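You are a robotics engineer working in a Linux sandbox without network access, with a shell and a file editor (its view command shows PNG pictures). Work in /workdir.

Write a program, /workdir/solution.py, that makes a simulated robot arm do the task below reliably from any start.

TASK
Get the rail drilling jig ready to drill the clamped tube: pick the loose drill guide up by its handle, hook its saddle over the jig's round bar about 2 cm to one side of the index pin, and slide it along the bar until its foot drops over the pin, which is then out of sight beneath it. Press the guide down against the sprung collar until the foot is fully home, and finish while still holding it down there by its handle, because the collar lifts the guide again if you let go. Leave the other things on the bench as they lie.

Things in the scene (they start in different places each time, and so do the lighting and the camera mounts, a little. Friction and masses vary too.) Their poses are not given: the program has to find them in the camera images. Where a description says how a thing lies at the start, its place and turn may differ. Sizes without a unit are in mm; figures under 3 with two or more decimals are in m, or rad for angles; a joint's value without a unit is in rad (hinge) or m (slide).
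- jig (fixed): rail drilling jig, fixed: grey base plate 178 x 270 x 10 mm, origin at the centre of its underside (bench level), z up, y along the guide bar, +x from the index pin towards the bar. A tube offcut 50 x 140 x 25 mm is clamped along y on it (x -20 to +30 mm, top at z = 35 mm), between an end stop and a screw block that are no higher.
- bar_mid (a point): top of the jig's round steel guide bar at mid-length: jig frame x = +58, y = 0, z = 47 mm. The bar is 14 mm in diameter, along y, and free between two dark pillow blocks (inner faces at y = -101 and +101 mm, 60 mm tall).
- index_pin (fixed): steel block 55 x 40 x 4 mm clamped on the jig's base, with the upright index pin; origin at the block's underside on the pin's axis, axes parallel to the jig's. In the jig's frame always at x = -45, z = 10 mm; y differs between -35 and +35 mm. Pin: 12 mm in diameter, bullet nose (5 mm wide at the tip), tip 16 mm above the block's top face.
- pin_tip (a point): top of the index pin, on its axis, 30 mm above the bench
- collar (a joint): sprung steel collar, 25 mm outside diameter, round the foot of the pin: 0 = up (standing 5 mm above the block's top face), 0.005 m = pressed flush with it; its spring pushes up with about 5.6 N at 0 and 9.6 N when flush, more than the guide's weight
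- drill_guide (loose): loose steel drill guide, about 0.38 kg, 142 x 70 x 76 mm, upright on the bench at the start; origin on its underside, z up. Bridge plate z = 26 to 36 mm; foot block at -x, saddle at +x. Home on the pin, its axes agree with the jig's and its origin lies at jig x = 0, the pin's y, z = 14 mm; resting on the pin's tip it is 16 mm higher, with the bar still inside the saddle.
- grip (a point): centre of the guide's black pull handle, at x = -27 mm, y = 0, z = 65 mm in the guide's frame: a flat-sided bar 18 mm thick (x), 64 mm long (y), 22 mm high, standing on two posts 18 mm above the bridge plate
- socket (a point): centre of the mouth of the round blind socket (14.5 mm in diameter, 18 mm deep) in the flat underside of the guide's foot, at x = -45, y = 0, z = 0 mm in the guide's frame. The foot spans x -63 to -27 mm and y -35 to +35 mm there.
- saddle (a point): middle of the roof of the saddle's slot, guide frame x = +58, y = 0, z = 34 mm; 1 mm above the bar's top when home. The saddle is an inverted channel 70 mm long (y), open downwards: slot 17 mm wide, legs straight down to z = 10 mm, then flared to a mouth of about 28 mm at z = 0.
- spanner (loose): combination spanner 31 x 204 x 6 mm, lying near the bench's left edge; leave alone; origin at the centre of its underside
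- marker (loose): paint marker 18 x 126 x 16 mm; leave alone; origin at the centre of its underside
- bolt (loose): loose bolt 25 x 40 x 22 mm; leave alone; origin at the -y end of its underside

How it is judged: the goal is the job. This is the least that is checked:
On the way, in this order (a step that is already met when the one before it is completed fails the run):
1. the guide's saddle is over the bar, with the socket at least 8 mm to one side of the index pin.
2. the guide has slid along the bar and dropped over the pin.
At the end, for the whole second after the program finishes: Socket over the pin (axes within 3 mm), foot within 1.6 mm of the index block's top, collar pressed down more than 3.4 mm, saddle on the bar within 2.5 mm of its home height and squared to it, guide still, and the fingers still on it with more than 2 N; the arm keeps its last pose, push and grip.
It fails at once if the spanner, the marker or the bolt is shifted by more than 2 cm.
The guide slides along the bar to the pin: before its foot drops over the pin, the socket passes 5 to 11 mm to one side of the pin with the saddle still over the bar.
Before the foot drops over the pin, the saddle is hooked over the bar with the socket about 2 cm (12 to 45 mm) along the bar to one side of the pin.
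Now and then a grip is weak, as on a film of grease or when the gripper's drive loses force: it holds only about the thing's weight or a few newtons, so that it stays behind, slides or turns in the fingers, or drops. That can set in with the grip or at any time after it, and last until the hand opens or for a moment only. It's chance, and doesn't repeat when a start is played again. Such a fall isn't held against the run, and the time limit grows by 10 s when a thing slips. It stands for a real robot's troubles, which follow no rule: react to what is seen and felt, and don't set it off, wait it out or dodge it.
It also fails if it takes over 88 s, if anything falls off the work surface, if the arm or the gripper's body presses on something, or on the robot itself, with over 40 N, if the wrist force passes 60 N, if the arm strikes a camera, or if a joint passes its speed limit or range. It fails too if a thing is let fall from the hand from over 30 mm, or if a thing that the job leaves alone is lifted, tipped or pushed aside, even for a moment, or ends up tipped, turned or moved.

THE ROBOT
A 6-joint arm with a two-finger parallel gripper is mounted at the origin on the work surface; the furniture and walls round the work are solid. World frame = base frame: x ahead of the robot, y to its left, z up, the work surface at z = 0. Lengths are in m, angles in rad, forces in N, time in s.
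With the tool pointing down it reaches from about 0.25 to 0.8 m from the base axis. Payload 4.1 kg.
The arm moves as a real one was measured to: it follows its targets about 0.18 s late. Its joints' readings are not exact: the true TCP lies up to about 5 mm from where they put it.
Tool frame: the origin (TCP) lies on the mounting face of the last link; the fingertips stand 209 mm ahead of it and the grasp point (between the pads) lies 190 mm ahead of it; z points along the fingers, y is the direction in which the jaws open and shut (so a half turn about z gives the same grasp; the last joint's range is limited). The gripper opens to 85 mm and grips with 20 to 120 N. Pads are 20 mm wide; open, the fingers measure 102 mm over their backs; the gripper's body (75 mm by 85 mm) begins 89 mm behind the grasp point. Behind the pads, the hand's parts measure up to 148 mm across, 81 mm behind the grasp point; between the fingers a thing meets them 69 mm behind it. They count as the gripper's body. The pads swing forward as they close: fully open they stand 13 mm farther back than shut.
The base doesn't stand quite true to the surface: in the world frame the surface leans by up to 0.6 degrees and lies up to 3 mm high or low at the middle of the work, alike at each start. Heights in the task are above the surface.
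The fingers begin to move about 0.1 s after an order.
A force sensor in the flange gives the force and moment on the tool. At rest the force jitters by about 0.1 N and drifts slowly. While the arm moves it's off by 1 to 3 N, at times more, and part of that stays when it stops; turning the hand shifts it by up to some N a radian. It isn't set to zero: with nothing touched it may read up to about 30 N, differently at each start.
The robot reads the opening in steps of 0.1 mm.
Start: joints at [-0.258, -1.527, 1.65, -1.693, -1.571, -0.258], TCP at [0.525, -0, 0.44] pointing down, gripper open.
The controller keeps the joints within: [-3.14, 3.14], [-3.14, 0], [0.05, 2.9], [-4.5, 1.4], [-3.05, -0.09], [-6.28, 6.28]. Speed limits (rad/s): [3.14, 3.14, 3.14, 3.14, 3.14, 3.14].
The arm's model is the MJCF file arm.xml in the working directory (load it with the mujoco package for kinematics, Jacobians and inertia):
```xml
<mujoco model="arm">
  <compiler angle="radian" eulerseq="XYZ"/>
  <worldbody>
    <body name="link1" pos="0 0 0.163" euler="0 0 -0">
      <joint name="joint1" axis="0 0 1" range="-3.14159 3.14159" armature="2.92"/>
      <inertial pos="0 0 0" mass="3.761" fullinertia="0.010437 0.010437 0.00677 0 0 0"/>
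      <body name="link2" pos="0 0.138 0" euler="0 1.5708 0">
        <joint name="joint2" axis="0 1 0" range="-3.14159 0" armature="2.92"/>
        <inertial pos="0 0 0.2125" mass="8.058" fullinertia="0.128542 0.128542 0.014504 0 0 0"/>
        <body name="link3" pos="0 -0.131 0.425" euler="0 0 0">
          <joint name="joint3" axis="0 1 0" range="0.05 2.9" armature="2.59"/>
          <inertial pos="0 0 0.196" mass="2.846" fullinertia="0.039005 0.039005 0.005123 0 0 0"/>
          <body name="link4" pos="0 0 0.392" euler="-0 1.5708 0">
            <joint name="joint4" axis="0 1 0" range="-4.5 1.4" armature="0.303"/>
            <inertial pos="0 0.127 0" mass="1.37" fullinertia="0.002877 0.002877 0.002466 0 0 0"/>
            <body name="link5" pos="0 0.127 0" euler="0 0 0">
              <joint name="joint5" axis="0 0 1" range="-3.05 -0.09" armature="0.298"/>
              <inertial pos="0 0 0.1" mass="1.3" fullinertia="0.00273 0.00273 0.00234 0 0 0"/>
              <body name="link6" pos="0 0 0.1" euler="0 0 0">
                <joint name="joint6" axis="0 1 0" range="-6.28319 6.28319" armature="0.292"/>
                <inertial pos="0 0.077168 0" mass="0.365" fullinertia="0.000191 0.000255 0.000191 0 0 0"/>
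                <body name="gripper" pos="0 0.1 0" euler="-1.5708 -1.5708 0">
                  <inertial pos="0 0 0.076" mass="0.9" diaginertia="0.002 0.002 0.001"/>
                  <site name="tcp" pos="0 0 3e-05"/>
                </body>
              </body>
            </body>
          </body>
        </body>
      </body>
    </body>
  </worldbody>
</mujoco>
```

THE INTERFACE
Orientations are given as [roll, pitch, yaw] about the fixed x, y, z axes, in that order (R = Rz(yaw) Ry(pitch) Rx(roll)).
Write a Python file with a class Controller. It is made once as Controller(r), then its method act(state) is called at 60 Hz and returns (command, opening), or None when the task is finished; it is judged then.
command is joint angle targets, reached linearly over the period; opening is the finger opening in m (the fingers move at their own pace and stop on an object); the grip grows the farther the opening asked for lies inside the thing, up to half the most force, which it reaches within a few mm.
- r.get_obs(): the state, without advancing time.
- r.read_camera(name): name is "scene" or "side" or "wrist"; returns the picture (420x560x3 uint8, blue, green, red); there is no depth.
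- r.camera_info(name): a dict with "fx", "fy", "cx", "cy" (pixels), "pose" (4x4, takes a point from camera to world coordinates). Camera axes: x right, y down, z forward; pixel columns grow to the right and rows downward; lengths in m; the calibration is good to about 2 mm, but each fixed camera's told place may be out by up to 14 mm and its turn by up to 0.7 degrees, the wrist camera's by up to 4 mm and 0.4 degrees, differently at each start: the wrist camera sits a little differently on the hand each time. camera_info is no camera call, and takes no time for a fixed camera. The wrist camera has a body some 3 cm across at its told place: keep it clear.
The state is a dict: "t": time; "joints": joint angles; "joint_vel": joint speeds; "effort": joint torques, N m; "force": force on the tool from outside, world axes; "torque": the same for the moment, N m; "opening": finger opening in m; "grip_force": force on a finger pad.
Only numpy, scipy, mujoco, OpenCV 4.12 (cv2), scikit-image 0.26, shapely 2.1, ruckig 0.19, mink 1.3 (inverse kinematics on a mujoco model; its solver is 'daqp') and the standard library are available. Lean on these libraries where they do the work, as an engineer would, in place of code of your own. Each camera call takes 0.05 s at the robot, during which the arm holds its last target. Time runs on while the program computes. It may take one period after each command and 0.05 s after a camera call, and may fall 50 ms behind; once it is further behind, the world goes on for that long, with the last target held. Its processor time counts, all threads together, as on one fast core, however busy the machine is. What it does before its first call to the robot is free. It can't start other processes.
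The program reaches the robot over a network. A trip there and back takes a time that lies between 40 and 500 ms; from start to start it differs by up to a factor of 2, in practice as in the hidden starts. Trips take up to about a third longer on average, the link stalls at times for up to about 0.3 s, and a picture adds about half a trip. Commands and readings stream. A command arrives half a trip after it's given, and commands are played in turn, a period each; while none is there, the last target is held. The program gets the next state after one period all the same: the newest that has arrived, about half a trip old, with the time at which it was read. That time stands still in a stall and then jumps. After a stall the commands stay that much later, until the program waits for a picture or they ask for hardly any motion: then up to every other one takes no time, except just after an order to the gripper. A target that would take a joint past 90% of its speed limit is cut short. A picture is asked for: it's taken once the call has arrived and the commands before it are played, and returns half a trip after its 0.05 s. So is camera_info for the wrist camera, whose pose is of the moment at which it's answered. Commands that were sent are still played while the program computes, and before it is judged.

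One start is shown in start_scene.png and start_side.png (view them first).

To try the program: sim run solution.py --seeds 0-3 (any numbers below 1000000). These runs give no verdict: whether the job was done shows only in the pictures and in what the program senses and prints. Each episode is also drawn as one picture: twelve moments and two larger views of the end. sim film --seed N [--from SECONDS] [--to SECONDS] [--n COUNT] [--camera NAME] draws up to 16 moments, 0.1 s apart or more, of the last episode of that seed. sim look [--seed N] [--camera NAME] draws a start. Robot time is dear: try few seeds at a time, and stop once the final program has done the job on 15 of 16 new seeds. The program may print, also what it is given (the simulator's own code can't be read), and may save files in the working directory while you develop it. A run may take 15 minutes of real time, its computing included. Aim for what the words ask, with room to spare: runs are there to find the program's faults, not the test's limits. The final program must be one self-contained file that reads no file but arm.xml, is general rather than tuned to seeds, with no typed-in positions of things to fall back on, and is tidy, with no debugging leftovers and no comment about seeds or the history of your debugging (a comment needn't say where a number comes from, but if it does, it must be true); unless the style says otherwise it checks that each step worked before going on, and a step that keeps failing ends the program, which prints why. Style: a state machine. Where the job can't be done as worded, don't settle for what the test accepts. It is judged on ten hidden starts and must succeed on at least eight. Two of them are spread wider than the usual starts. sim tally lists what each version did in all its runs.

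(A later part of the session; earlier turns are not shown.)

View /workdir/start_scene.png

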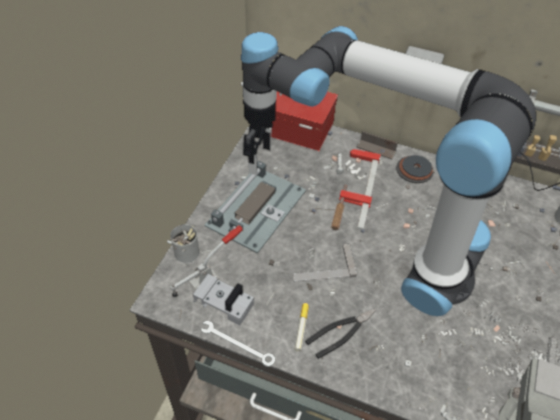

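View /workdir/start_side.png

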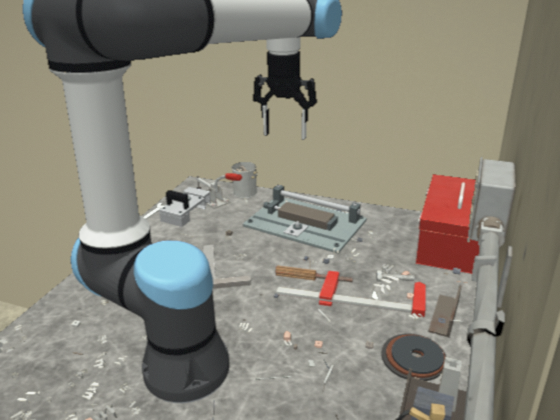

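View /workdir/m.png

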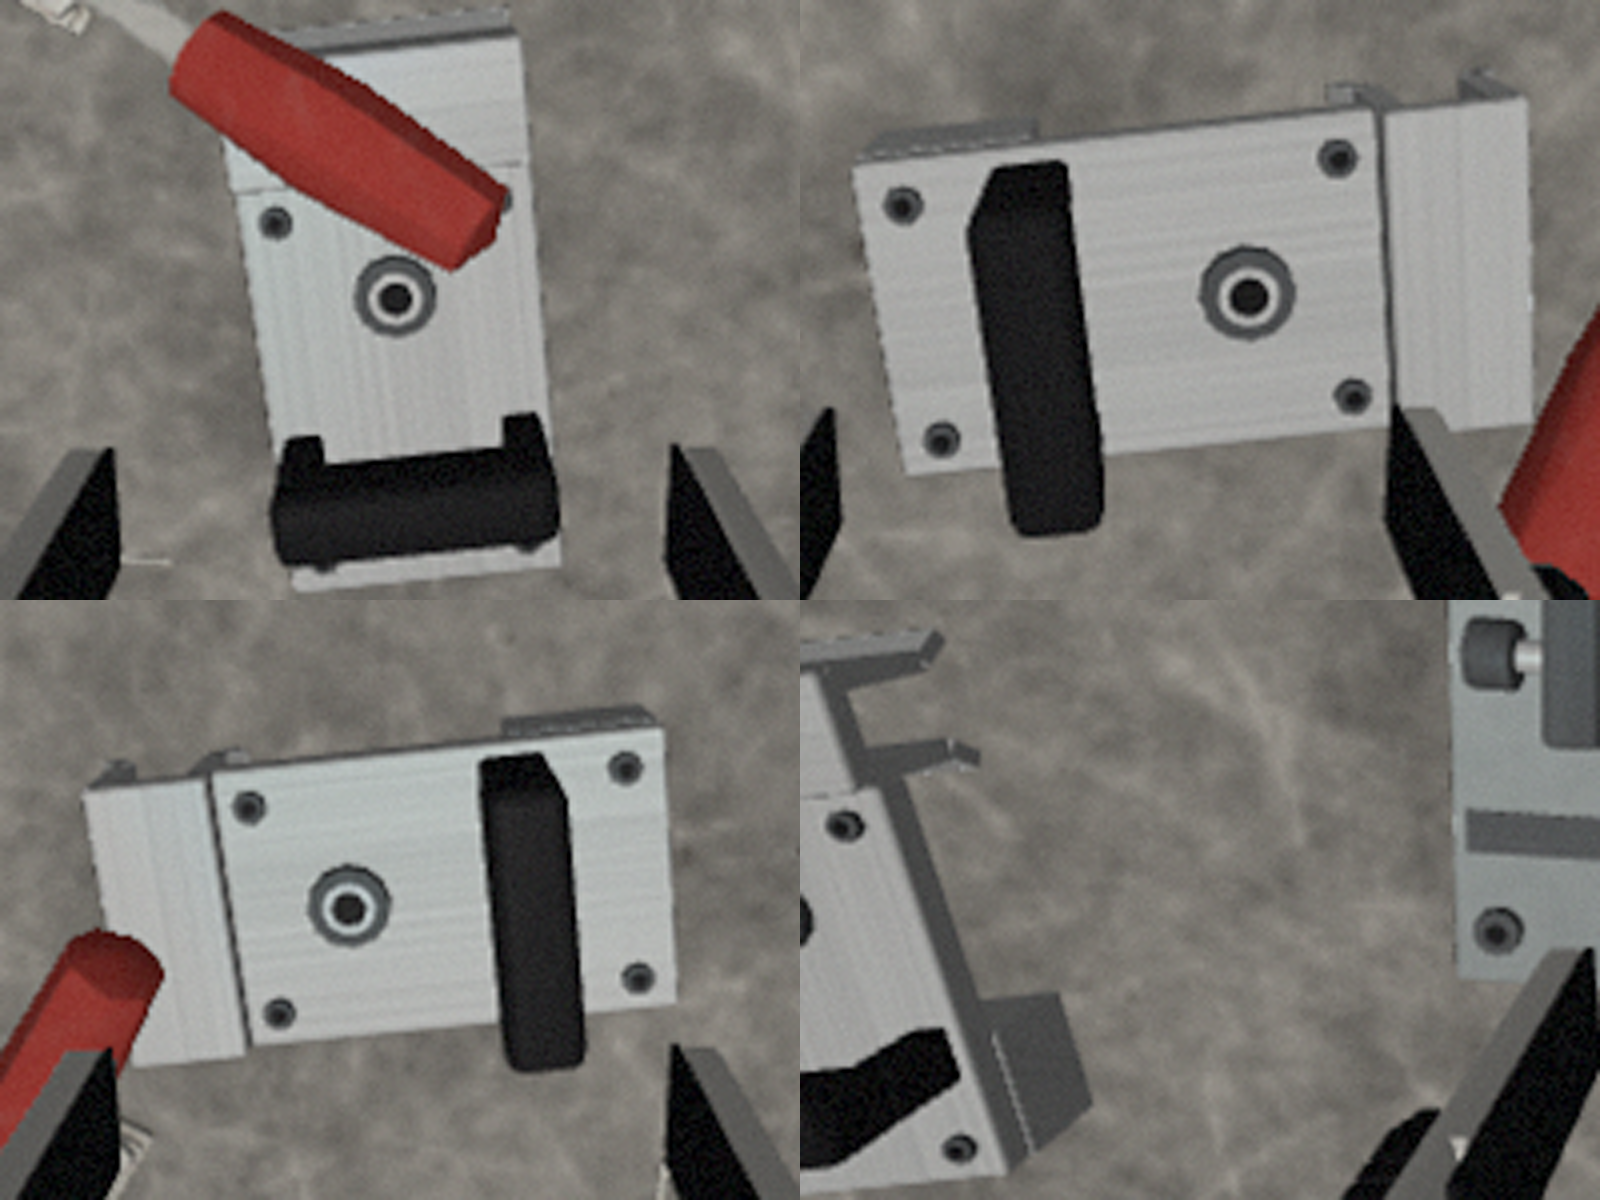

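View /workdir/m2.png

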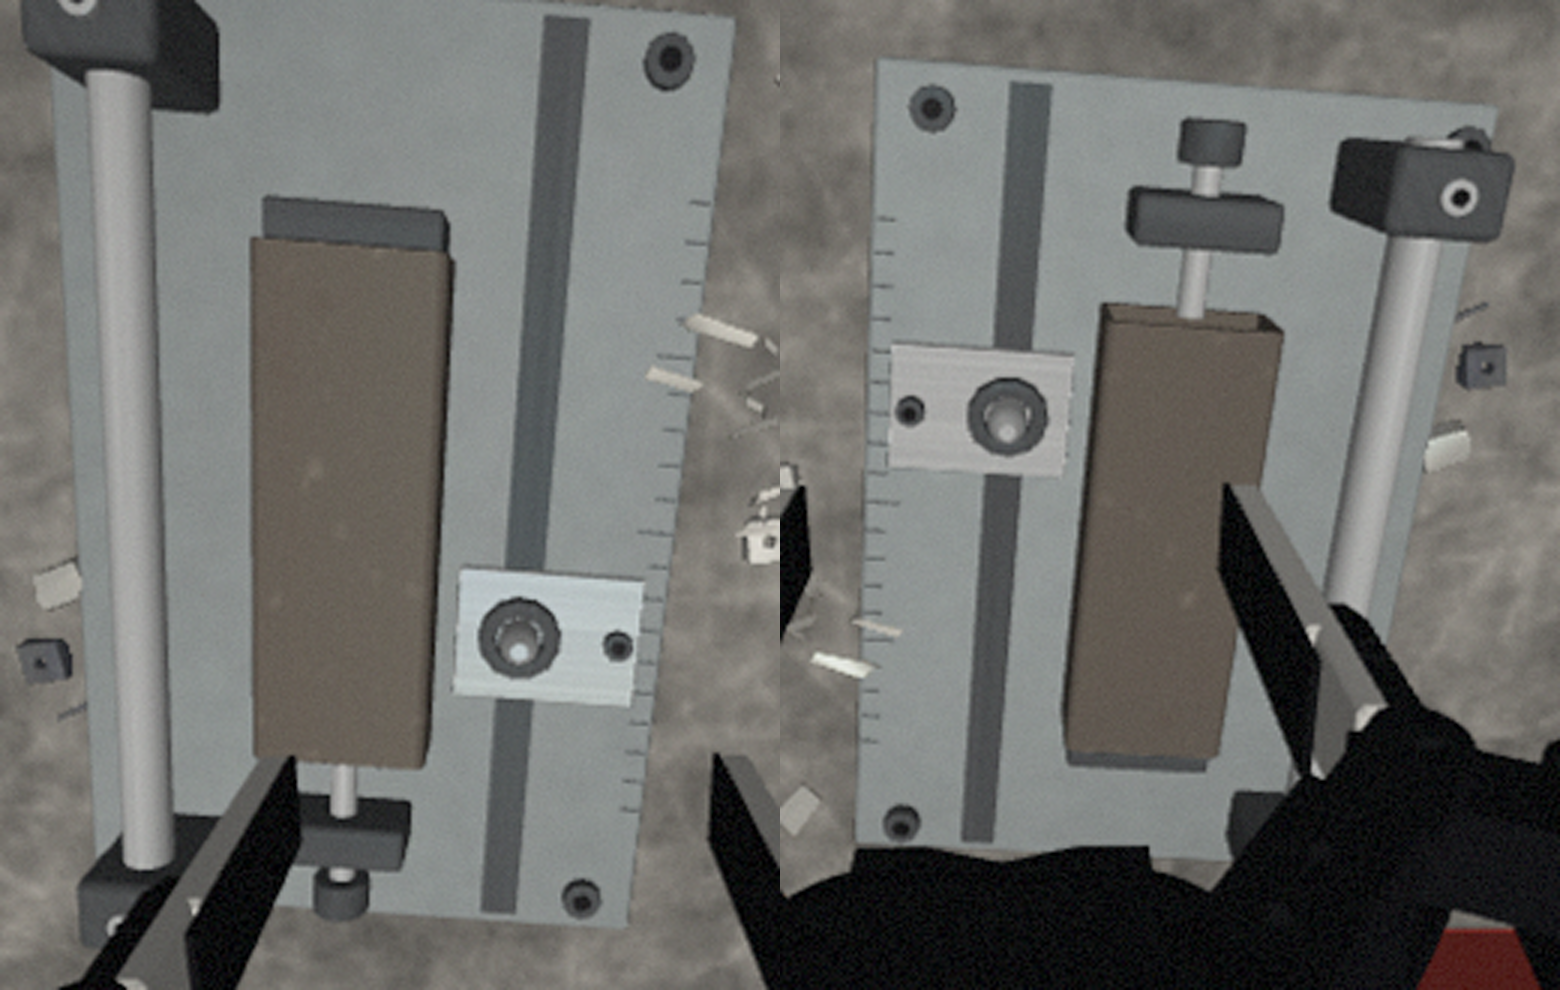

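```bash
cd /workdir; cat > dev/tri.py <<'E'
import pickle,cv2,numpy as np
from scipy.optimize import least_squares
from scipy.spatial.transform import Rotation as Rot
np.set_printoptions(precision=1,suppress=True,linewidth=160)
S,_=pickle.load(open('data/p1.pkl','rb'))
obs={}
def add(n,i,x0,y0,k,u,v): obs.setdefault(n,[]).append((i,x0+(u+.5)/k-.5,y0+(v+.5)/k-.5))
for n,u,v in [('b',395,298),('s++',275,223)]: add(n,1,170,140,4,u,v)
for n,u,v in [('b',448,296),('s++',537,159),('s+-',553,397),('s-+',103,205),('s--',141,440),('c-+',54,166),('c--',106,473),('e+',725,98),('e-',732,422)]: add(n,3,190,150,4,u,v)
for n,u,v in [('b',348,309),('s+-',249,208),('s++',279,414),('s--',626,168),('s-+',638,378),('c--',663,128),('c-+',676,401),('e-',85,194),('e+',136,467)]: add(n,4,170,140,4,u,v)
for n,u,v in [('s+-',46,226),('s--',160,550),('c--',205,572)]: add(n,7,0,165,4,u,v)
for n,u,v in [('j--',670,59),('j-+',581,899),('pin',519,652),('bs',618,647),('p--',735,17),('p-+',627,927),('k1',460,567),('k2',645,580),('k3',631,707),('k4',454,692),('t1',545,15),('t2',591,18),('t3',515,914),('t4',481,912)]: add(n,6,100,0,3,u,v)
for n,u,v in [('j-+',932,108),('j--',901,823),('pin',1006,428),('bs',909,411),('p-+',877,59),('p--',856,843),('k1',1062,477),('k2',888,467),('k3',891,343),('k4',1074,354),('t3',1010,81),('t4',1053,85),('t1',993,842),('t2',961,840),('ph',1460,198)]: add(n,9,190,90,3,u-780,v)
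for n,u,v in [('j-+',174,247),('pin',258,232),('ph',167.5,122),('pl',438,143),('j--',398,262)]: add(n,7,0,0,1,u,v)
for n,u,v in [('pl',212,55),('ph',208,287)]: add(n,5,0,0,1,u,v)
for n,u,v in [('red',290,198)]: add(n,1,0,0,1,u,v)
for n,u,v in [('red',199,232)]: add(n,4,0,0,1,u,v)
names=list(obs)
def cam(i,m):
    D=np.eye(4); D[:3,:3]=Rot.from_rotvec(m[3:6]).as_matrix(); D[:3,3]=m[:3]; return S[i]['ci']['pose']@D
def f(x):
    r=[]
    for k,n in enumerate(names):
        for i,u,v in obs[n]:
            c=S[i]['ci']; p=np.linalg.inv(cam(i,x))@np.r_[x[6+3*k:9+3*k],1]
            r+=[c['fx']*p[0]/p[2]+c['cx']-u,c['fy']*p[1]/p[2]+c['cy']-v]
    return np.r_[r,x[:3]/.003*.5,x[3:6]/.005*.5]
x=least_squares(f,np.r_[np.zeros(6),np.tile([.5,0,.03],len(names))],loss='soft_l1').x
print(x[:6]*1e3, f(x))
P={n:x[6+3*k:9+3*k]*1e3 for k,n in enumerate(names)}
for n in P: print(n,P[n])
def frame(o,d): 
    d=d/np.linalg.norm(d[:2]); return lambda p:np.array([(p-o)[:2]@d[:2],(p-o)[:2]@[-d[1],d[0]],p[2]-o[2]])
g=frame((P['c-+']+P['c--'])/2,P['s++']+P['s+-']-P['s-+']-P['s--'])
for n in P:
    if n[0] in 'sce' or n=='b': print(n,g(P[n])+[-63,0,36])
d=P['p-+']-P['p--']; g=frame((P['p-+']+P['p--'])/2,np.array([d[1],-d[0],0]))
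for n in P:
    if not(n[0] in 'sce' or n=='b'): print(n,g(P[n])+[-89,0,10])
E
python dev/tri.py
```

```text
[-3.1 -1.1 -0.3  0.6  5.2  3.8] [ 0.   0.   0.1 -0.   0.1 -0.   0.2  0.1  0.2 -0.1  0.2  0.  -0.  -0.1 -0.  -0.2 -0.1 -0.  -0.   0.  -0.  -0.  -0.1  0.1  0.1  0.  -0.1 -0.2 -0.1  0.  -0.2
 -0.  -0.1  0.1 -0.2  0.2  0.2  0.1 -0.1  0.  -0.1  0.  -0.1  0.  -0.1  0.   0.2  0.3 -0.   0.   0.4 -0.2  0.1  0.   0.2 -0.1  0.1  0.  -0.1 -0.9  0.6 -0.1
 -0.9  1.1  0.1  0.   0.1 -0.   0.2  0.   0.3 -0.  -0.2 -0.  -0.2  0.   0.4  0.   0.4  0.   0.1  0.   0.1 -0.   0.2  0.   0.2 -0.   0.1  0.   0.1  0.  -0.
 -0.  -0.  -0.  -0.2 -0.  -0.2 -0.   0.2  0.   0.1  0.  -0.3 -0.  -0.2 -0.  -0.   0.1 -0.3  0.  -0.  -0.2 -0.1  0.1 -0.1 -0.1 -0.5  0.4 -0.4 -0.5 -0.5 -0.2
 -0.1  0.1  0.5  0.4]
b [491.8 140.8  42.2]
s++ [509.3 168.7  39.2]
s+- [514.8 117.   38.7]
s-+ [422.1 159.5  39.6]
s-- [427.3 107.8  39.6]
c-+ [411.9 166.8  36.3]
c-- [419.   99.1  37.6]
e+ [544.7 181.2  42.2]
e- [551.8 112.8  42.7]
j-- [ 457.4 -270.9   12. ]
j-+ [476.7 -27.5  13.5]
pin [ 496.9 -117.4   26.3]
bs [ 467.3 -115.2   17.5]
p-- [ 441.  -280.9   10.3]
p-+ [461.1 -14.4   9.8]
k1 [ 513.8 -138.7   13.1]
k2 [ 459.5 -134.8   13.9]
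k3 [462.3 -94.9  14.3]
k4 [516.8 -99.2  11.9]
t1 [ 489.6 -281.7    9.5]
t2 [ 477.9 -281.2    9. ]
t3 [498.3 -20.4  11. ]
t4 [510.  -21.5  11.3]
ph [605.5 -47.8  59.2]
pl [ 588.2 -270.5   59.9]
red [527.2 125.7 123. ]
b [13.8 -0.1 41.3]
s++ [34.1 25.7 38.3]
s+- [ 34.1 -26.2  37.7]
s-+ [-53.6  25.7  38.6]
s-- [-53.9 -26.2  38.7]
c-+ [-63.   34.1  35.3]
c-- [-63.  -34.1  36.7]
e+ [70.6 34.5 41.3]
e- [ 70.5 -34.2  41.8]
j-- [ -73.4 -122.4   11.9]
j-+ [-72.6 121.8  13.4]
pin [-45.6  33.7  26.3]
bs [-75.3  33.6  17.4]
p-- [ -89.  -133.6   10.3]
p-+ [-89.  133.6   9.7]
k1 [-27.2  13.7  13.1]
k2 [-81.6  13.5  13.8]
k3 [-81.7  53.5  14.2]
k4 [-27.1  53.3  11.8]
t1 [ -40.5 -130.7    9.4]
t2 [ -52.2 -131.1    8.9]
t3 [-51.5 130.5  10.9]
t4 [-39.7 130.3  11.3]
ph [ 57.5 111.2  59.2]
pl [  57.  -112.1   59.8]
red [-33.7 278.4 122.9]
```

```bash
cd /workdir; cat > dev/rect.py <<'E'
exec(open('dev/tri.py').read().replace('print(','(lambda *a:0)('))
def Tof(o,d,off):
    d=np.r_[d[:2]/np.linalg.norm(d[:2]),0]; T=np.eye(4); T[:3,:3]=np.c_[d,[-d[1],d[0],0],[0,0,1]]; T[:3,3]=(o-T[:3,:3]@off)/1e3; return T
G=Tof((P['c-+']+P['c--'])/2,P['s++']+P['s+-']-P['s-+']-P['s--'],[-63,0,36])
d=P['p-+']-P['p--']; J=Tof((P['p-+']+P['p--'])/2,np.array([d[1],-d[0],0]),[-89,0,10])
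pickle.dump((G,J,[cam(i,x) for i in range(len(S))]),open('data/p1_fit.pkl','wb'))
def rect(i,T,z,xr,yr,k):
    X,Y=np.meshgrid(np.arange(*xr,1/k),np.arange(*yr,1/k)); p=np.stack([X/1e3,Y/1e3,X*0+z/1e3,X*0+1],-1)@(np.linalg.inv(cam(i,x))@T).T; c=S[i]['ci']
    im=cv2.remap(S[i]['im'],np.float32(c['fx']*p[...,0]/p[...,2]+c['cx']),np.float32(c['fy']*p[...,1]/p[...,2]+c['cy']),cv2.INTER_CUBIC)
    for gx in range(xr[0],xr[1],10):
        for gy in range(yr[0],yr[1],10): cv2.circle(im,((gx-xr[0])*k,(gy-yr[0])*k),1 if (gx%50 or gy%50) else 3,(0,0,255),-1)
    return im
cv2.imwrite('m.png',np.vstack([np.hstack([rect(i,G,z,(-70,90),(-50,50),5) for i in (3,4)]) for z in (36,42,74)]))
cv2.imwrite('m2.png',np.hstack([rect(i,J,z,(-100,100),(-150,150),3) for i,z in ((5,10),(8,35),(7,60))]))
cv2.imwrite('m3.png',cv2.resize(S[0]['im'][230:420,110:430],None,fx=5,fy=5,interpolation=cv2.INTER_CUBIC))
E
python dev/rect.py
```

View /workdir/m.png

View /workdir/m2.png

View /workdir/m3.png

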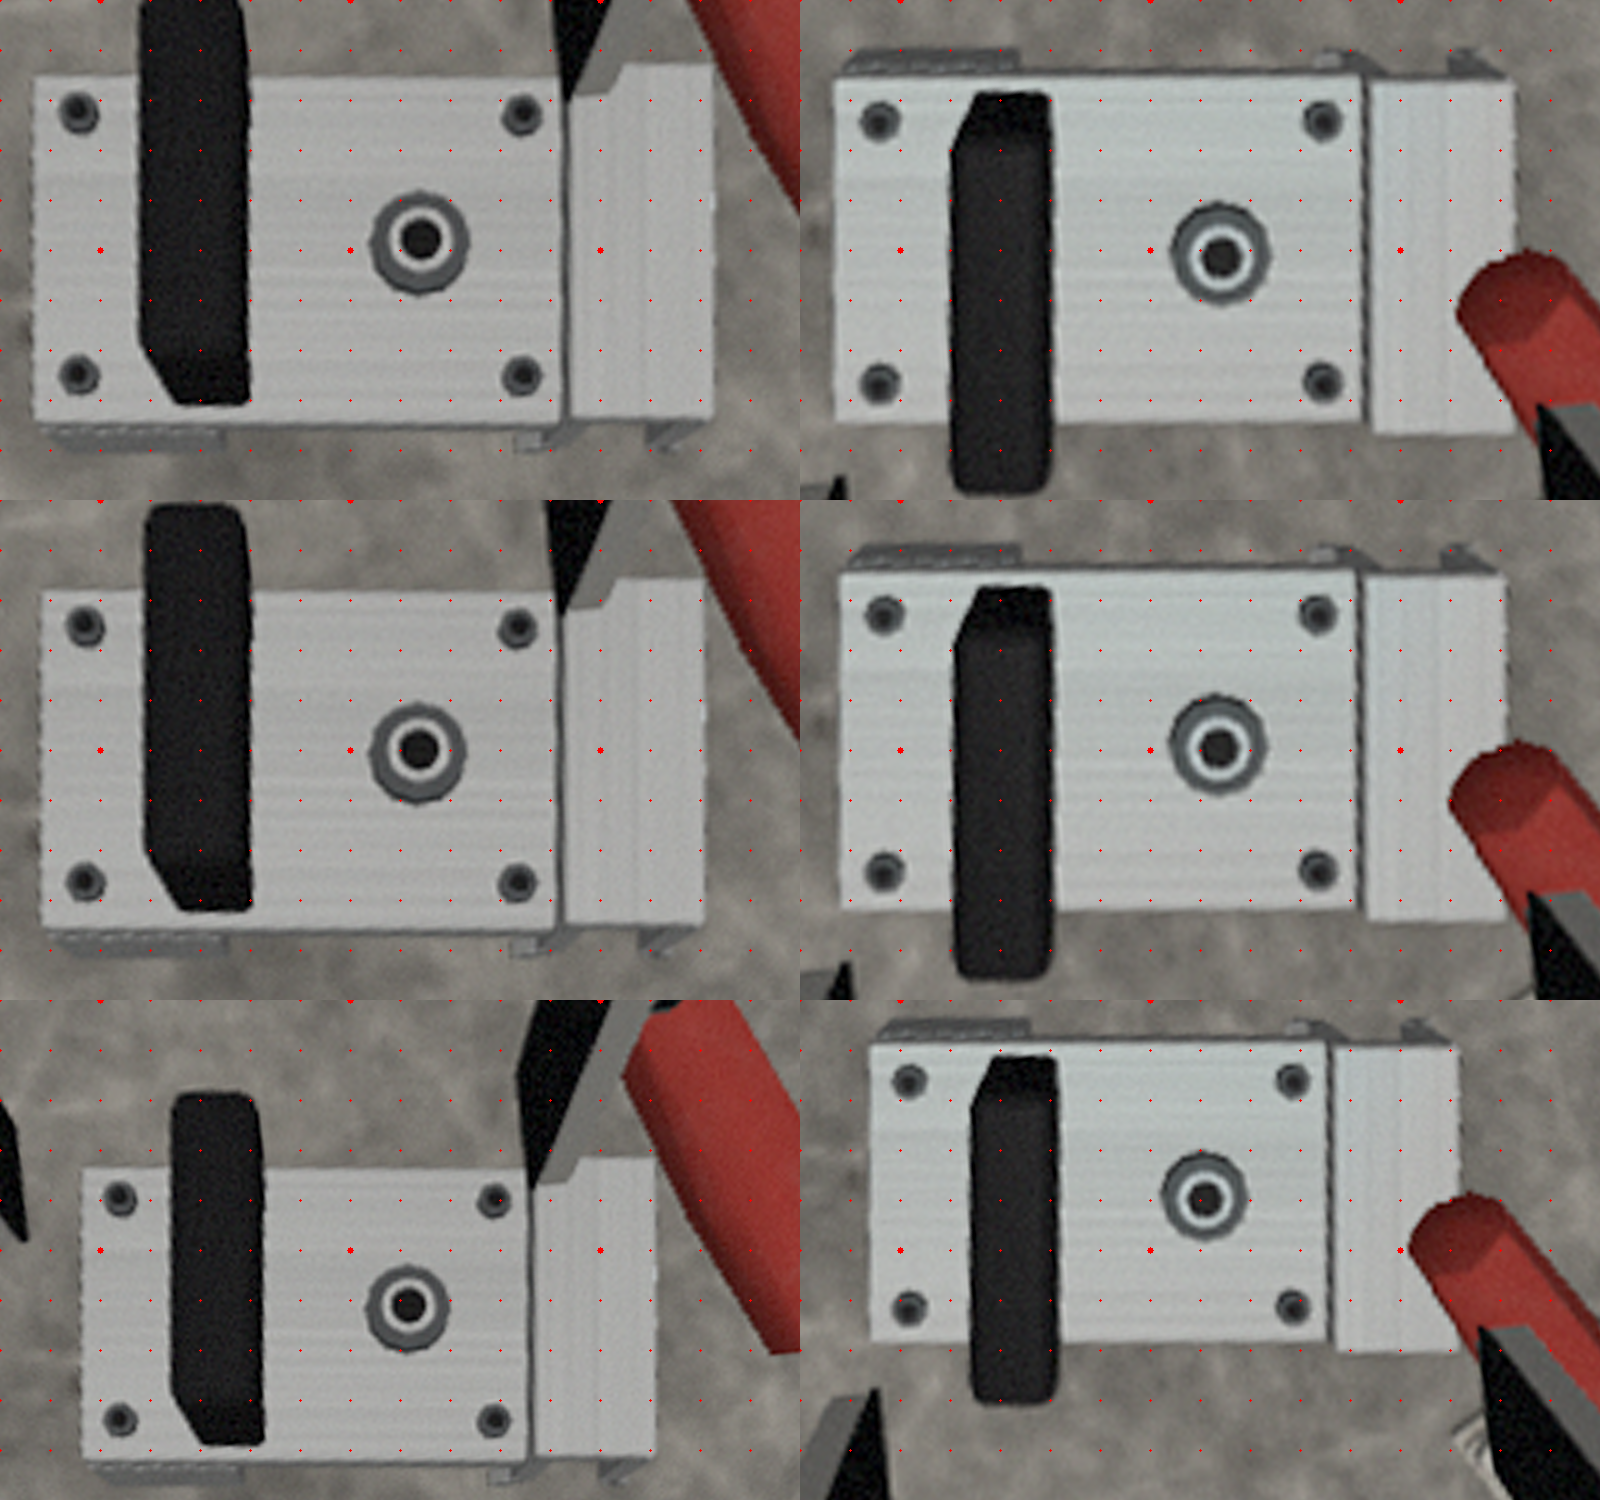

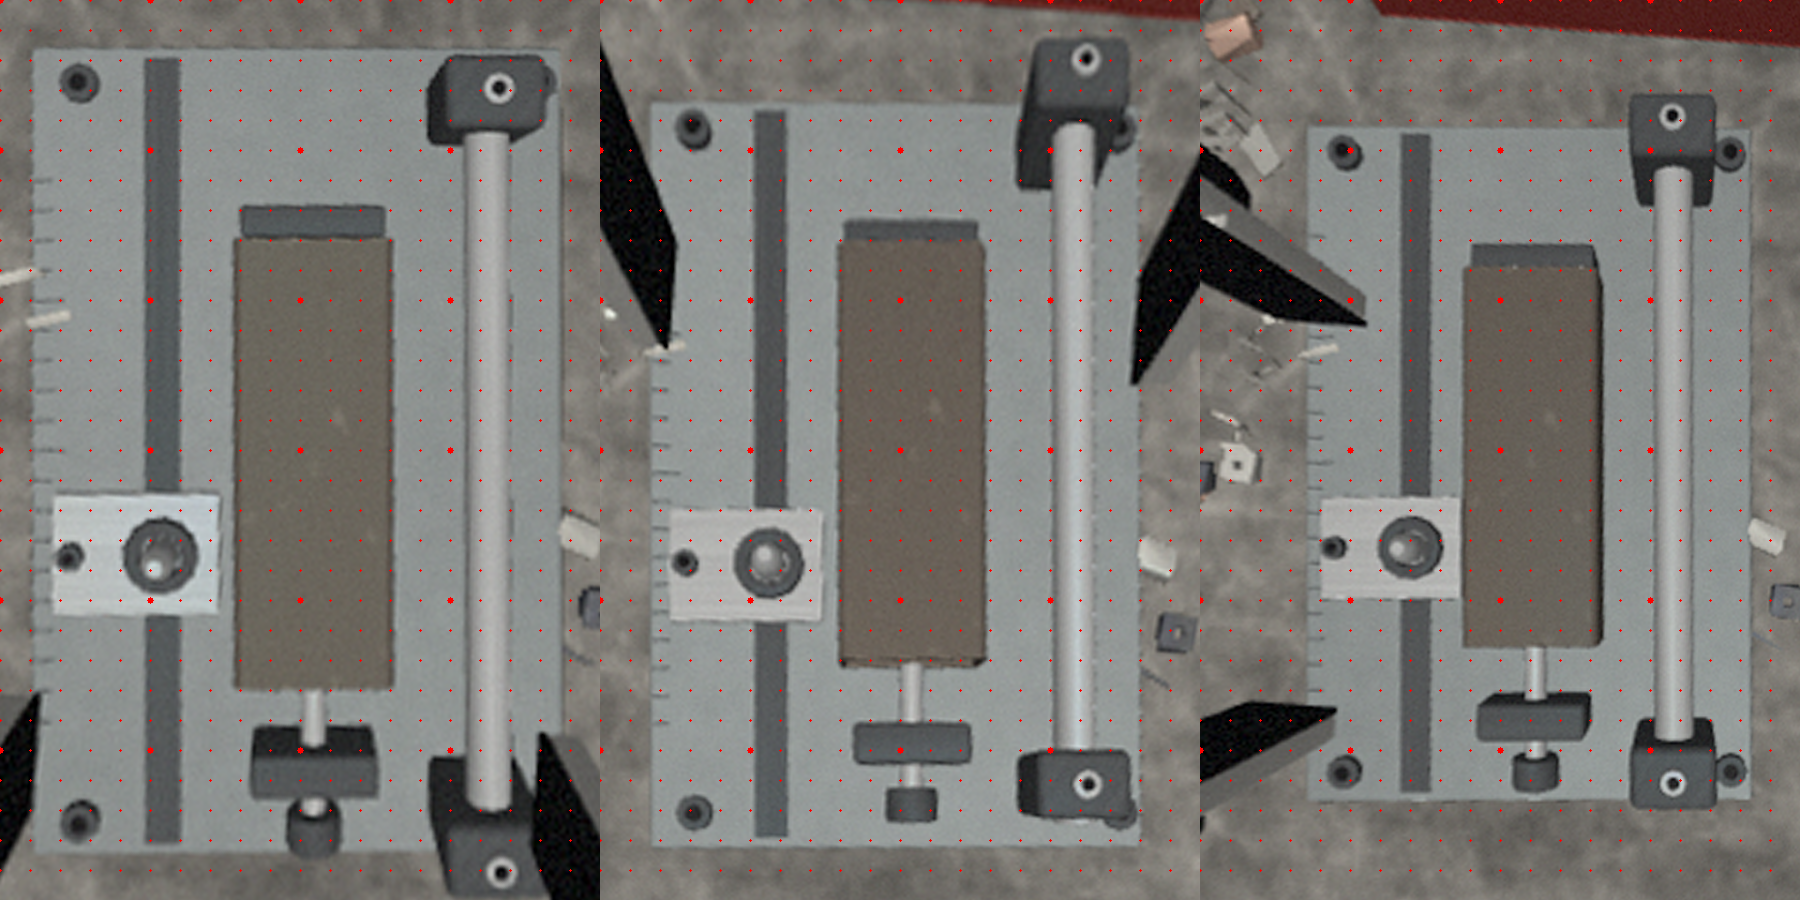

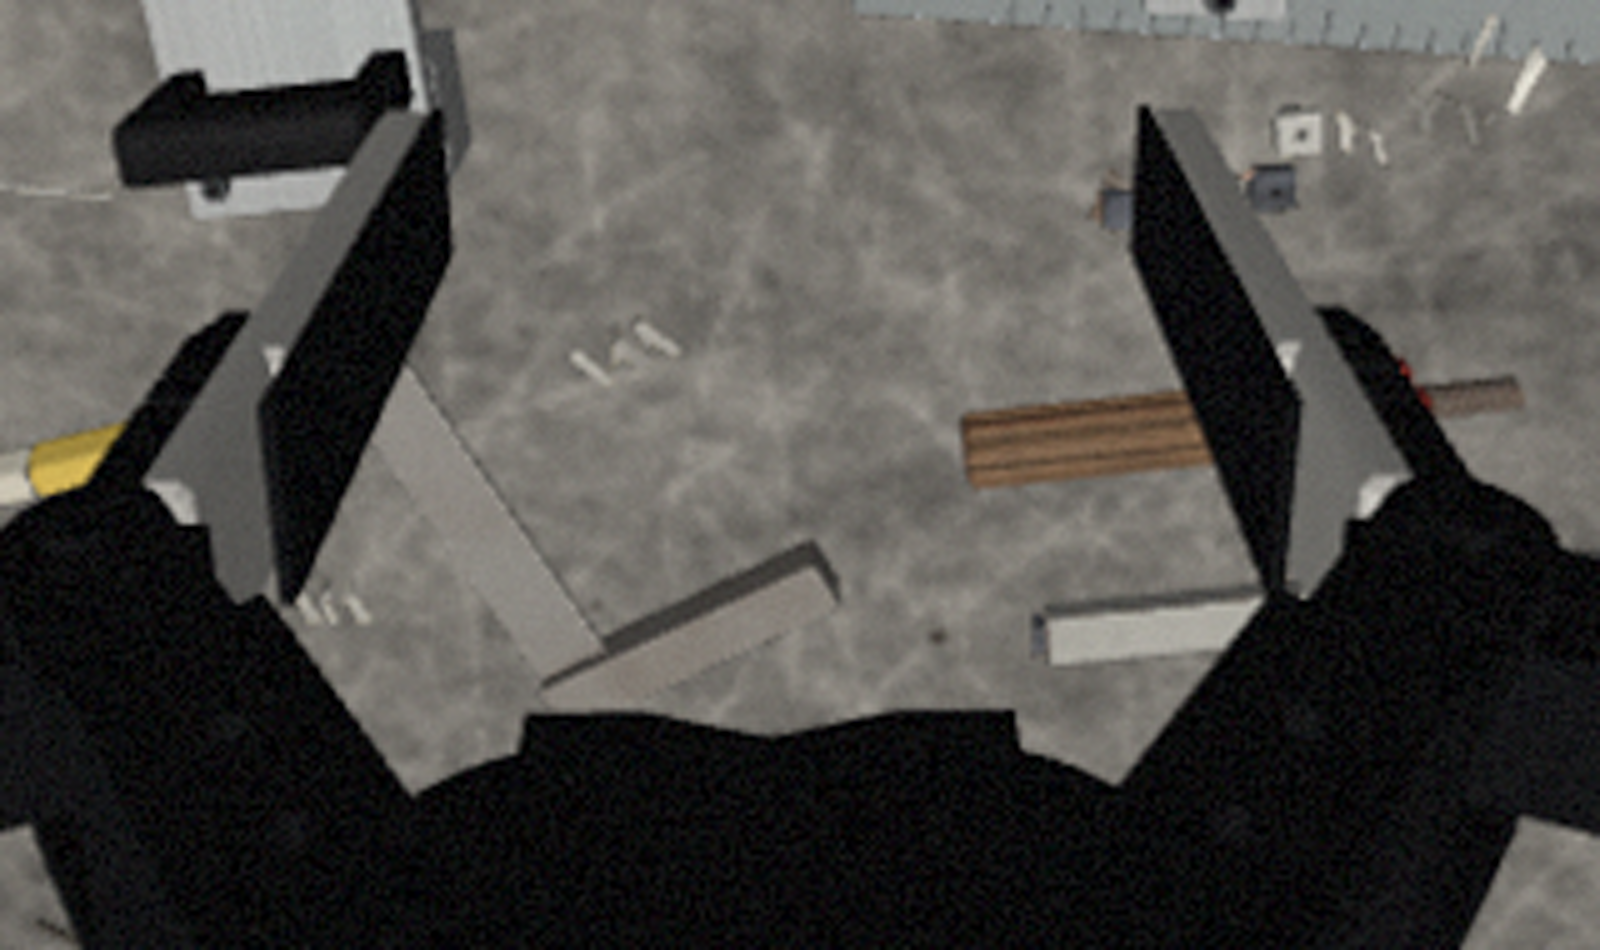

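```bash
cd /workdir; cat > dev/vis.py <<'E'
from dataclasses import dataclass

import cv2
import numpy as np
from scipy.ndimage import map_coordinates
from scipy.optimize import least_squares
from scipy.spatial.transform import Rotation

MM = 1e-3
DEG = np.pi / 180
inv = np.linalg.inv


# ------------------------------------------------------------------ rigid poses

def pose(xyz=(0, 0, 0), rotvec=(0, 0, 0)):
    T = np.eye(4)
    T[:3, :3] = Rotation.from_rotvec(rotvec).as_matrix()
    T[:3, 3] = xyz
    return T


def apply(T, points):
    return np.asarray(points) @ T[:3, :3].T + T[:3, 3]


def yaw_of(T):
    return np.arctan2(T[1, 0], T[0, 0])


def angle_of(T):
    return Rotation.from_matrix(T[:3, :3]).magnitude()


def tilt_of(T):
    return np.arccos(np.clip(T[2, 2], -1, 1))


# ------------------------------------------------------------------ edge models
# An edge model has one row per edge point: the point on the rim of a wall, the point
# at the wall's base (which is the outline when the wall faces the camera), the outward
# normal, the tangent, and the sign of the brightness step in the outward direction.
# Sizes here are in mm, from the task's description or measured in wrist pictures.

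DARK, BRIGHT = 1, -1


def edge_rows(xy, normal, z, base, shade):
    xy = np.asarray(xy, float) * MM
    normal = np.broadcast_to(normal, xy.shape)
    one = np.ones(len(xy))
    base = z if base is None else base
    return np.c_[xy, z * MM * one, xy, base * MM * one, normal, 0 * one,
                 -normal[:, 1], normal[:, 0], 0 * one, shade * one]


def rectangle(xs, ys, z, shade, base=None, sides="xXyY", step=4.0):
    """Outline of a level rectangle; `sides` picks the low (x, y) and high (X, Y) ones."""
    def spread(span):
        return np.linspace(span[0] + 2, span[1] - 2, max(2, int((span[1] - span[0]) / step)))
    lines = {"x": ([(xs[0], y) for y in spread(ys)], (-1, 0)),
             "X": ([(xs[1], y) for y in spread(ys)], (1, 0)),
             "y": ([(x, ys[0]) for x in spread(xs)], (0, -1)),
             "Y": ([(x, ys[1]) for x in spread(xs)], (0, 1))}
    return np.vstack([edge_rows(*lines[side], z, base, shade) for side in sides])


def circle(centre, radius, z, shade, base=None, count=10):
    turn = np.linspace(0, 2 * np.pi, count, endpoint=False)
    normal = np.c_[np.cos(turn), np.sin(turn)]
    return edge_rows(np.add(centre, radius * normal), normal, z, base, shade)


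def moved(edges, T):
    R = T[:3, :3]
    return np.c_[apply(T, edges[:, 0:3]), apply(T, edges[:, 3:6]),
                 edges[:, 6:9] @ R.T, edges[:, 9:12] @ R.T, edges[:, 12]]


def box(xs, ys, zs):
    return np.array([xs, ys, zs], float).T * MM


@dataclass
class Model:
    edges: np.ndarray
    solids: list          # boxes that can hide edges


@dataclass
class Fit:
    pose: np.ndarray
    matched: int          # edge points found where the pose puts them
    visible: int

    @property
    def quality(self):
        return self.matched / max(self.visible, 1)


def hidden_by(points, eye, T, solids, margin=1.5 * MM):
    """Which points have one of the boxes (at pose T) between them and the eye."""
    hidden = np.zeros(len(points), bool)
    points, eye = apply(inv(T), points), apply(inv(T), eye)
    ray = points - eye + 1e-12
    for low, high in solids:
        a, b = (low - margin - eye) / ray, (high + margin - eye) / ray
        enter, leave = np.minimum(a, b).max(1), np.maximum(a, b).min(1)
        hidden |= (enter < leave) & (leave > 0) & (leave < 1)
    return hidden


class View:
    """One wrist picture with its camera pose, and the pose fits made in it."""

    def __init__(self, image, lens, camera, blockers=()):
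        self.image = image
        self.focal = np.array([lens["fx"], lens["fy"]])
        self.centre = np.array([lens["cx"], lens["cy"]])
        self.camera = camera
        self.blockers = list(blockers)          # (pose, boxes) in front of the scene
        self.gray = cv2.GaussianBlur(image.astype(np.float32).mean(2), (0, 0), 0.6)
        hsv = cv2.cvtColor(cv2.blur(image, (3, 3)), cv2.COLOR_BGR2HSV)
        vivid = cv2.inRange(hsv, (0, 140, 60), (180, 255, 255))
        self.vivid = cv2.dilate(vivid, np.ones((5, 5), np.uint8)) > 0   # no part of the job is

    def project(self, points):
        p = apply(inv(self.camera), points)
        return p[..., :2] / np.maximum(p[..., 2:], 1e-3) * self.focal + self.centre

    def outline(self, model, T, blockers=()):
        """The model's visible edge points (model frame), their pixels and pixel normals."""
        edges, eye = model.edges, self.camera[:3, 3]
        facing = ((apply(inv(T), eye) - edges[:, :3]) * edges[:, 6:9]).sum(1) > 0
        points = np.where(facing[:, None], edges[:, 3:6], edges[:, :3])
        world = apply(T, points)
        pixel = self.project(world)
        along = self.project(apply(T, points + MM * edges[:, 9:12])) - pixel
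        outward = self.project(apply(T, points + MM * edges[:, 6:9])) - pixel
        normal = along[:, ::-1] * (1, -1) / (np.linalg.norm(along, axis=1, keepdims=True) + 1e-9)
        normal *= (np.sign((normal * outward).sum(1)) * edges[:, 12])[:, None]   # dark to bright
        size = np.array(self.gray.shape[::-1])
        seen = ((pixel > 4) & (pixel < size - 5)).all(1)
        col, row = np.clip(pixel, 0, size - 1).round().astype(int).T
        seen &= ~self.vivid[row, col]
        for frame, solids in [(T, model.solids), *self.blockers, *blockers]:
            seen &= ~hidden_by(world, eye, frame, solids)
        return points[seen], pixel[seen], normal[seen]

    def find_edges(self, pixel, normal, reach):
        """Offset along each normal to the best brightness step, and whether there is one."""
        steps = np.arange(-reach - 1, reach + 1.01, 0.5)
        tangent = normal[:, ::-1] * (1, -1)
        grid = (pixel[:, None, None] + steps[:, None, None] * normal[:, None, None]
                + np.array([-0.8, 0, 0.8])[:, None] * tangent[:, None, None])
        profile = map_coordinates(self.gray, [grid[..., 1], grid[..., 0]],
                                  order=1, mode="nearest").mean(2)
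        slope, steps = profile[:, 2:] - profile[:, :-2], steps[1:-1]
        before, mid, after = slope[:, :-2], slope[:, 1:-1], slope[:, 2:]
        peak = (mid >= before) & (mid > after) & (mid > 4)
        merit = peak * np.sqrt(np.abs(mid)) * np.exp(-0.5 * (steps[1:-1] / reach) ** 2)
        pick = np.arange(len(pixel)), merit.argmax(1)
        bend = np.minimum(before[pick] - 2 * mid[pick] + after[pick], -1e-6)
        offset = steps[1:-1][pick[1]] + 0.25 * (before[pick] - after[pick]) / bend
        return offset, peak[pick]

    def fit(self, model, guess, spread, reaches=(6, 4, 2, 2), blockers=()):
        """Pose that lays the model's edges on the picture's.

        `spread` is how far the guess may be off: x, y, z, then turns, in its own frame.
        """
        spread = np.asarray(spread, float)

        def placed(x):
            return guess @ pose(x[:3] * spread[:3], x[3:] * spread[3:])

        x = np.zeros(6)
        for reach in reaches:
            points, pixel, normal = self.outline(model, placed(x), blockers)
            offset, found = self.find_edges(pixel, normal, reach)
            if found.sum() < 12:
                return Fit(guess, 0, len(points))
            points, normal = points[found], normal[found]
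            target = pixel[found] + offset[found, None] * normal
            scale = reach / 4

            def misfit(x):
                gap = ((self.project(apply(placed(x), points)) - target) * normal).sum(1) / scale
                return np.r_[scale * np.sign(gap) * np.sqrt(np.log1p(gap ** 2)), x]

            x = least_squares(misfit, x, method="lm", max_nfev=40, xtol=1e-3, ftol=1e-3).x
        return self.assess(model, placed(x), blockers)

    def assess(self, model, T, blockers=()):
        _, pixel, normal = self.outline(model, T, blockers)
        offset, found = self.find_edges(pixel, normal, 2)
        return Fit(T, int((found & (np.abs(offset) < 0.8)).sum()), len(pixel))
E
cat > dev/calib.py <<'E'
import sys,pickle; sys.path.insert(0,'dev')
from vis import *
np.set_printoptions(precision=2,suppress=True,linewidth=160)
S,_=pickle.load(open('data/p1.pkl','rb')); G,J,C=pickle.load(open('data/p1_fit.pkl','rb'))
gp=dict(sx0=-54,sx1=34,sy=26,sr=4,sz=39,bx=14,br=10,bz=41,b2=5.8,b3=3.7,x1=44,x2=72,sadz=42,hz=74.5,hx=9,hy=32,w=35,xl=-63)
def guide(p):
    return Model(np.vstack([rectangle((p['xl'],p['x1']),(-p['w'],p['w']),36,BRIGHT,sides='xyY'),rectangle((p['x1'],p['x2']),(-p['w'],p['w']),p['sadz'],BRIGHT,sides='XyY'),
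     *[circle((x,y),p['sr'],p['sz'],DARK,36) for x in (p['sx0'],p['sx1']) for y in (-p['sy'],p['sy'])],
     circle((p['bx'],0),p['br'],p['bz'],DARK,36,20),circle((p['bx'],0),p['b3'],p['bz'],DARK),
     rectangle((-27-p['hx'],-27+p['hx']),(-p['hy'],p['hy']),p['hz'],DARK,130-p['hz'],sides='xX')]),[box((-36,-18),(-32,32),(54,76)),box((-34,-20),(20,31),(36,54)),box((-34,-20),(-31,-20),(36,54))])
jp=dict(sx=73,sy=123,sr=6.5,sz=14,tw=6,ty=132,px=58,py=112,pr=5,pz=60.5,tz=33.5,tx0=-20,tx1=30,pin=34,k0=-82,k1=-27,cr=12.5,cz=19,bs=-76,bsr=4.5,bsz=17,kw=20,ty1=70,pw=89,pl=135)
def jig(p):
    y=p['pin']
    return Model(np.vstack([rectangle((-p['pw'],p['pw']),(-p['pl'],p['pl']),10,BRIGHT,step=8),rectangle((-45-p['tw'],-45+p['tw']),(-p['ty'],p['ty']),10,DARK,step=6),
     *[circle((-p['sx'],v),p['sr'],p['sz'],DARK,10,12) for v in (-p['sy'],p['sy'])],
     *[circle((p['px'],v),p['pr'],p['pz'],BRIGHT,None,12) for v in (-p['py'],p['py'])],
     rectangle((p['tx0'],p['tx1']),(-70,p['ty1']),p['tz'],DARK,45-p['tz'],sides='xXY',step=6),
     rectangle((p['k0'],p['k1']),(y-p['kw'],y+p['kw']),14,BRIGHT),circle((-45,y),p['cr'],p['cz'],DARK,14,20),circle((p['bs'],y),p['bsr'],p['bsz'],DARK,14)]),
     [box((-20,30),(-70,70),(10,35)),box((51,65),(-101,101),(33,47)),box((43,73),(101,123),(10,60)),box((43,73),(-123,-101),(10,60))])
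hand=[box((-11,11),(42,53),(150,197)),box((-11,11),(-53,-42),(150,197)),box((-20,20),(40,75),(80,158)),box((-20,20),(-75,-40),(80,158)),box((-38,38),(-45,45),(0,101))]
V=[View(s['im'],s['ci'],c,[(s['T'],hand)]) for s,c in zip(S,C)]
def run(mk,p,T0,idx,fixed):
    keys=[k for k in p if k not in fixed]; p0=dict(p)
    Ts={i:V[i].fit(mk(p),T0,[.01]*3+[.03]*3).pose for i in idx}
    for it in range(3):
        m=mk(p); data=[]
        for i in idx:
            v=V[i]; pts,pix,n=v.outline(m,Ts[i]); off,f=v.find_edges(pix,n,2)
            allp=np.vstack([m.edges[:,:3],m.edges[:,3:6]]); ids=np.array([np.abs(allp-q).sum(1).argmin() for q in pts])
            # prefer rim/base by facing
            N=len(m.edges); ids%=N; fac=((apply(inv(Ts[i]),v.camera[:3,3])-m.edges[ids,:3])*m.edges[ids,6:9]).sum(1)>0; ids=ids+N*fac
            data.append((ids[f],(pix+off[:,None]*n)[f],n[f]))
        E0=np.vstack([m.edges[:,:3],m.edges[:,3:6]]); D=[]
        for k in keys:
            for e in (1e-4,-1e-4):
                m2=mk({**p,k:p[k]+e})
                if len(m2.edges)==len(m.edges): break
            D.append((np.vstack([m2.edges[:,:3],m2.edges[:,3:6]])-E0)/e)
        D=np.array(D)
        def f(x):
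            E=E0+np.tensordot(x[:len(keys)],D,1); r=[]
            for j,i in enumerate(idx):
                y=x[len(keys)+6*j:][:6]*1e-3; ids,t,n=data[j]
                r.append(((V[i].project(apply(Ts[i]@pose(y[:3],y[3:]),E[ids]))-t)*n).sum(1))
            return np.r_[np.concatenate(r),.1*(x[:len(keys)]+[p[k]-p0[k] for k in keys])]
        x=least_squares(f,np.zeros(len(keys)+6*len(idx)),loss='cauchy',f_scale=.3).x
        for j,k in enumerate(keys): p[k]+=x[j]
        for j,i in enumerate(idx): y=x[len(keys)+6*j:][:6]*1e-3; Ts[i]=Ts[i]@pose(y[:3],y[3:])
    print({k:round(float(v),2) for k,v in p.items()},np.median(abs(f(x))))
    for i in idx:
        a=V[i].assess(mk(p),Ts[i]); print(i,Ts[i][:3,3]*1e3,Rotation.from_matrix(Ts[i][:3,:3]).as_euler('xyz')/DEG,a.matched,a.visible)
run(guide,gp,G,[0,1,2,3,4],['xl','w'])
run(jig,jp,J,[0,5,6,7,8,9],['pw','pl'])
# pad corners
X=inv(S[0]['T'])@C[0]; c=S[0]['ci']
for u,v,sg in [(440,105,-1),(453,255,-1),(290,603,-1),(260,405,-1),(1140,100,1),(1132,250,1),(1275,605,1),(1298,398,1)]:
    d=X[:3,:3]@[(110+(u+.5)/5-.5-c['cx'])/c['fx'],(230+(v+.5)/5-.5-c['cy'])/c['fx'],1]; print((X[:3,3]+d*(sg*.04268-X[1,3])/d[1])*1e3)
E
python dev/calib.py
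```

```text
{'sx0': -53.37, 'sx1': 35.96, 'sy': 26.36, 'sr': 3.66, 'sz': 38.7, 'bx': 15.21, 'br': 9.63, 'bz': 41.44, 'b2': 5.8, 'b3': 3.87, 'x1': 44.02, 'x2': 73.56, 'sadz': 41.58, 'hz': 72.4, 'hx': 8.96, 'hy': 32.0, 'w': 35.0, 'xl': -63.0} 0.10754409477715293
0 [474.3  140.92  -3.52] [-0.03  0.29  6.02] 103 107
1 [475.22 139.48  -2.78] [0.18 0.13 6.  ] 123 130
2 [476.31 137.63  -3.64] [-0.08  0.5   6.04] 182 186
3 [476.74 137.68  -3.14] [-0.22  0.53  5.98] 187 188
4 [476.78 140.82  -3.75] [0.29 0.3  5.95] 186 187
{'sx': 72.3, 'sy': 123.18, 'sr': 6.34, 'sz': 13.48, 'tw': 6.03, 'ty': 132.19, 'px': 59.02, 'py': 112.89, 'pr': 4.31, 'pz': 60.43, 'tz': 33.18, 'tx0': -19.74, 'tx1': 30.61, 'pin': 33.89, 'k0': -81.01, 'k1': -26.34, 'cr': 12.29, 'cz': 17.46, 'bs': -74.77, 'bsr': 4.16, 'bsz': 17.54, 'kw': 19.8, 'ty1': 71.0, 'pw': 89.0, 'pl': 135.0} 0.12782171215846067
0 [ 536.6  -155.83   -4.21] [ 0.16  0.58 -4.43] 351 374
5 [ 538.35 -153.75   -3.84] [ 0.42  0.6  -4.47] 291 321
6 [ 538.89 -153.95   -3.67] [ 0.17  0.88 -4.44] 249 275
7 [ 537.44 -154.54   -3.51] [ 0.31  0.58 -4.41] 300 327
8 [ 537.98 -155.64   -3.79] [ 0.14  0.42 -4.42] 270 288
9 [ 538.68 -155.74   -3.88] [ 0.25  0.73 -4.35] 206 236
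[ 10.51 -42.68 193.58]
[-10.24 -42.68 194.24]
[ -9.03 -42.68 131.53]
[ 11.61 -42.68 130.22]
[ 10.72  42.68 193.64]
[ -9.39  42.68 193.12]
[ -9.33  42.68 130.92]
[ 11.77  42.68 130.18]
```

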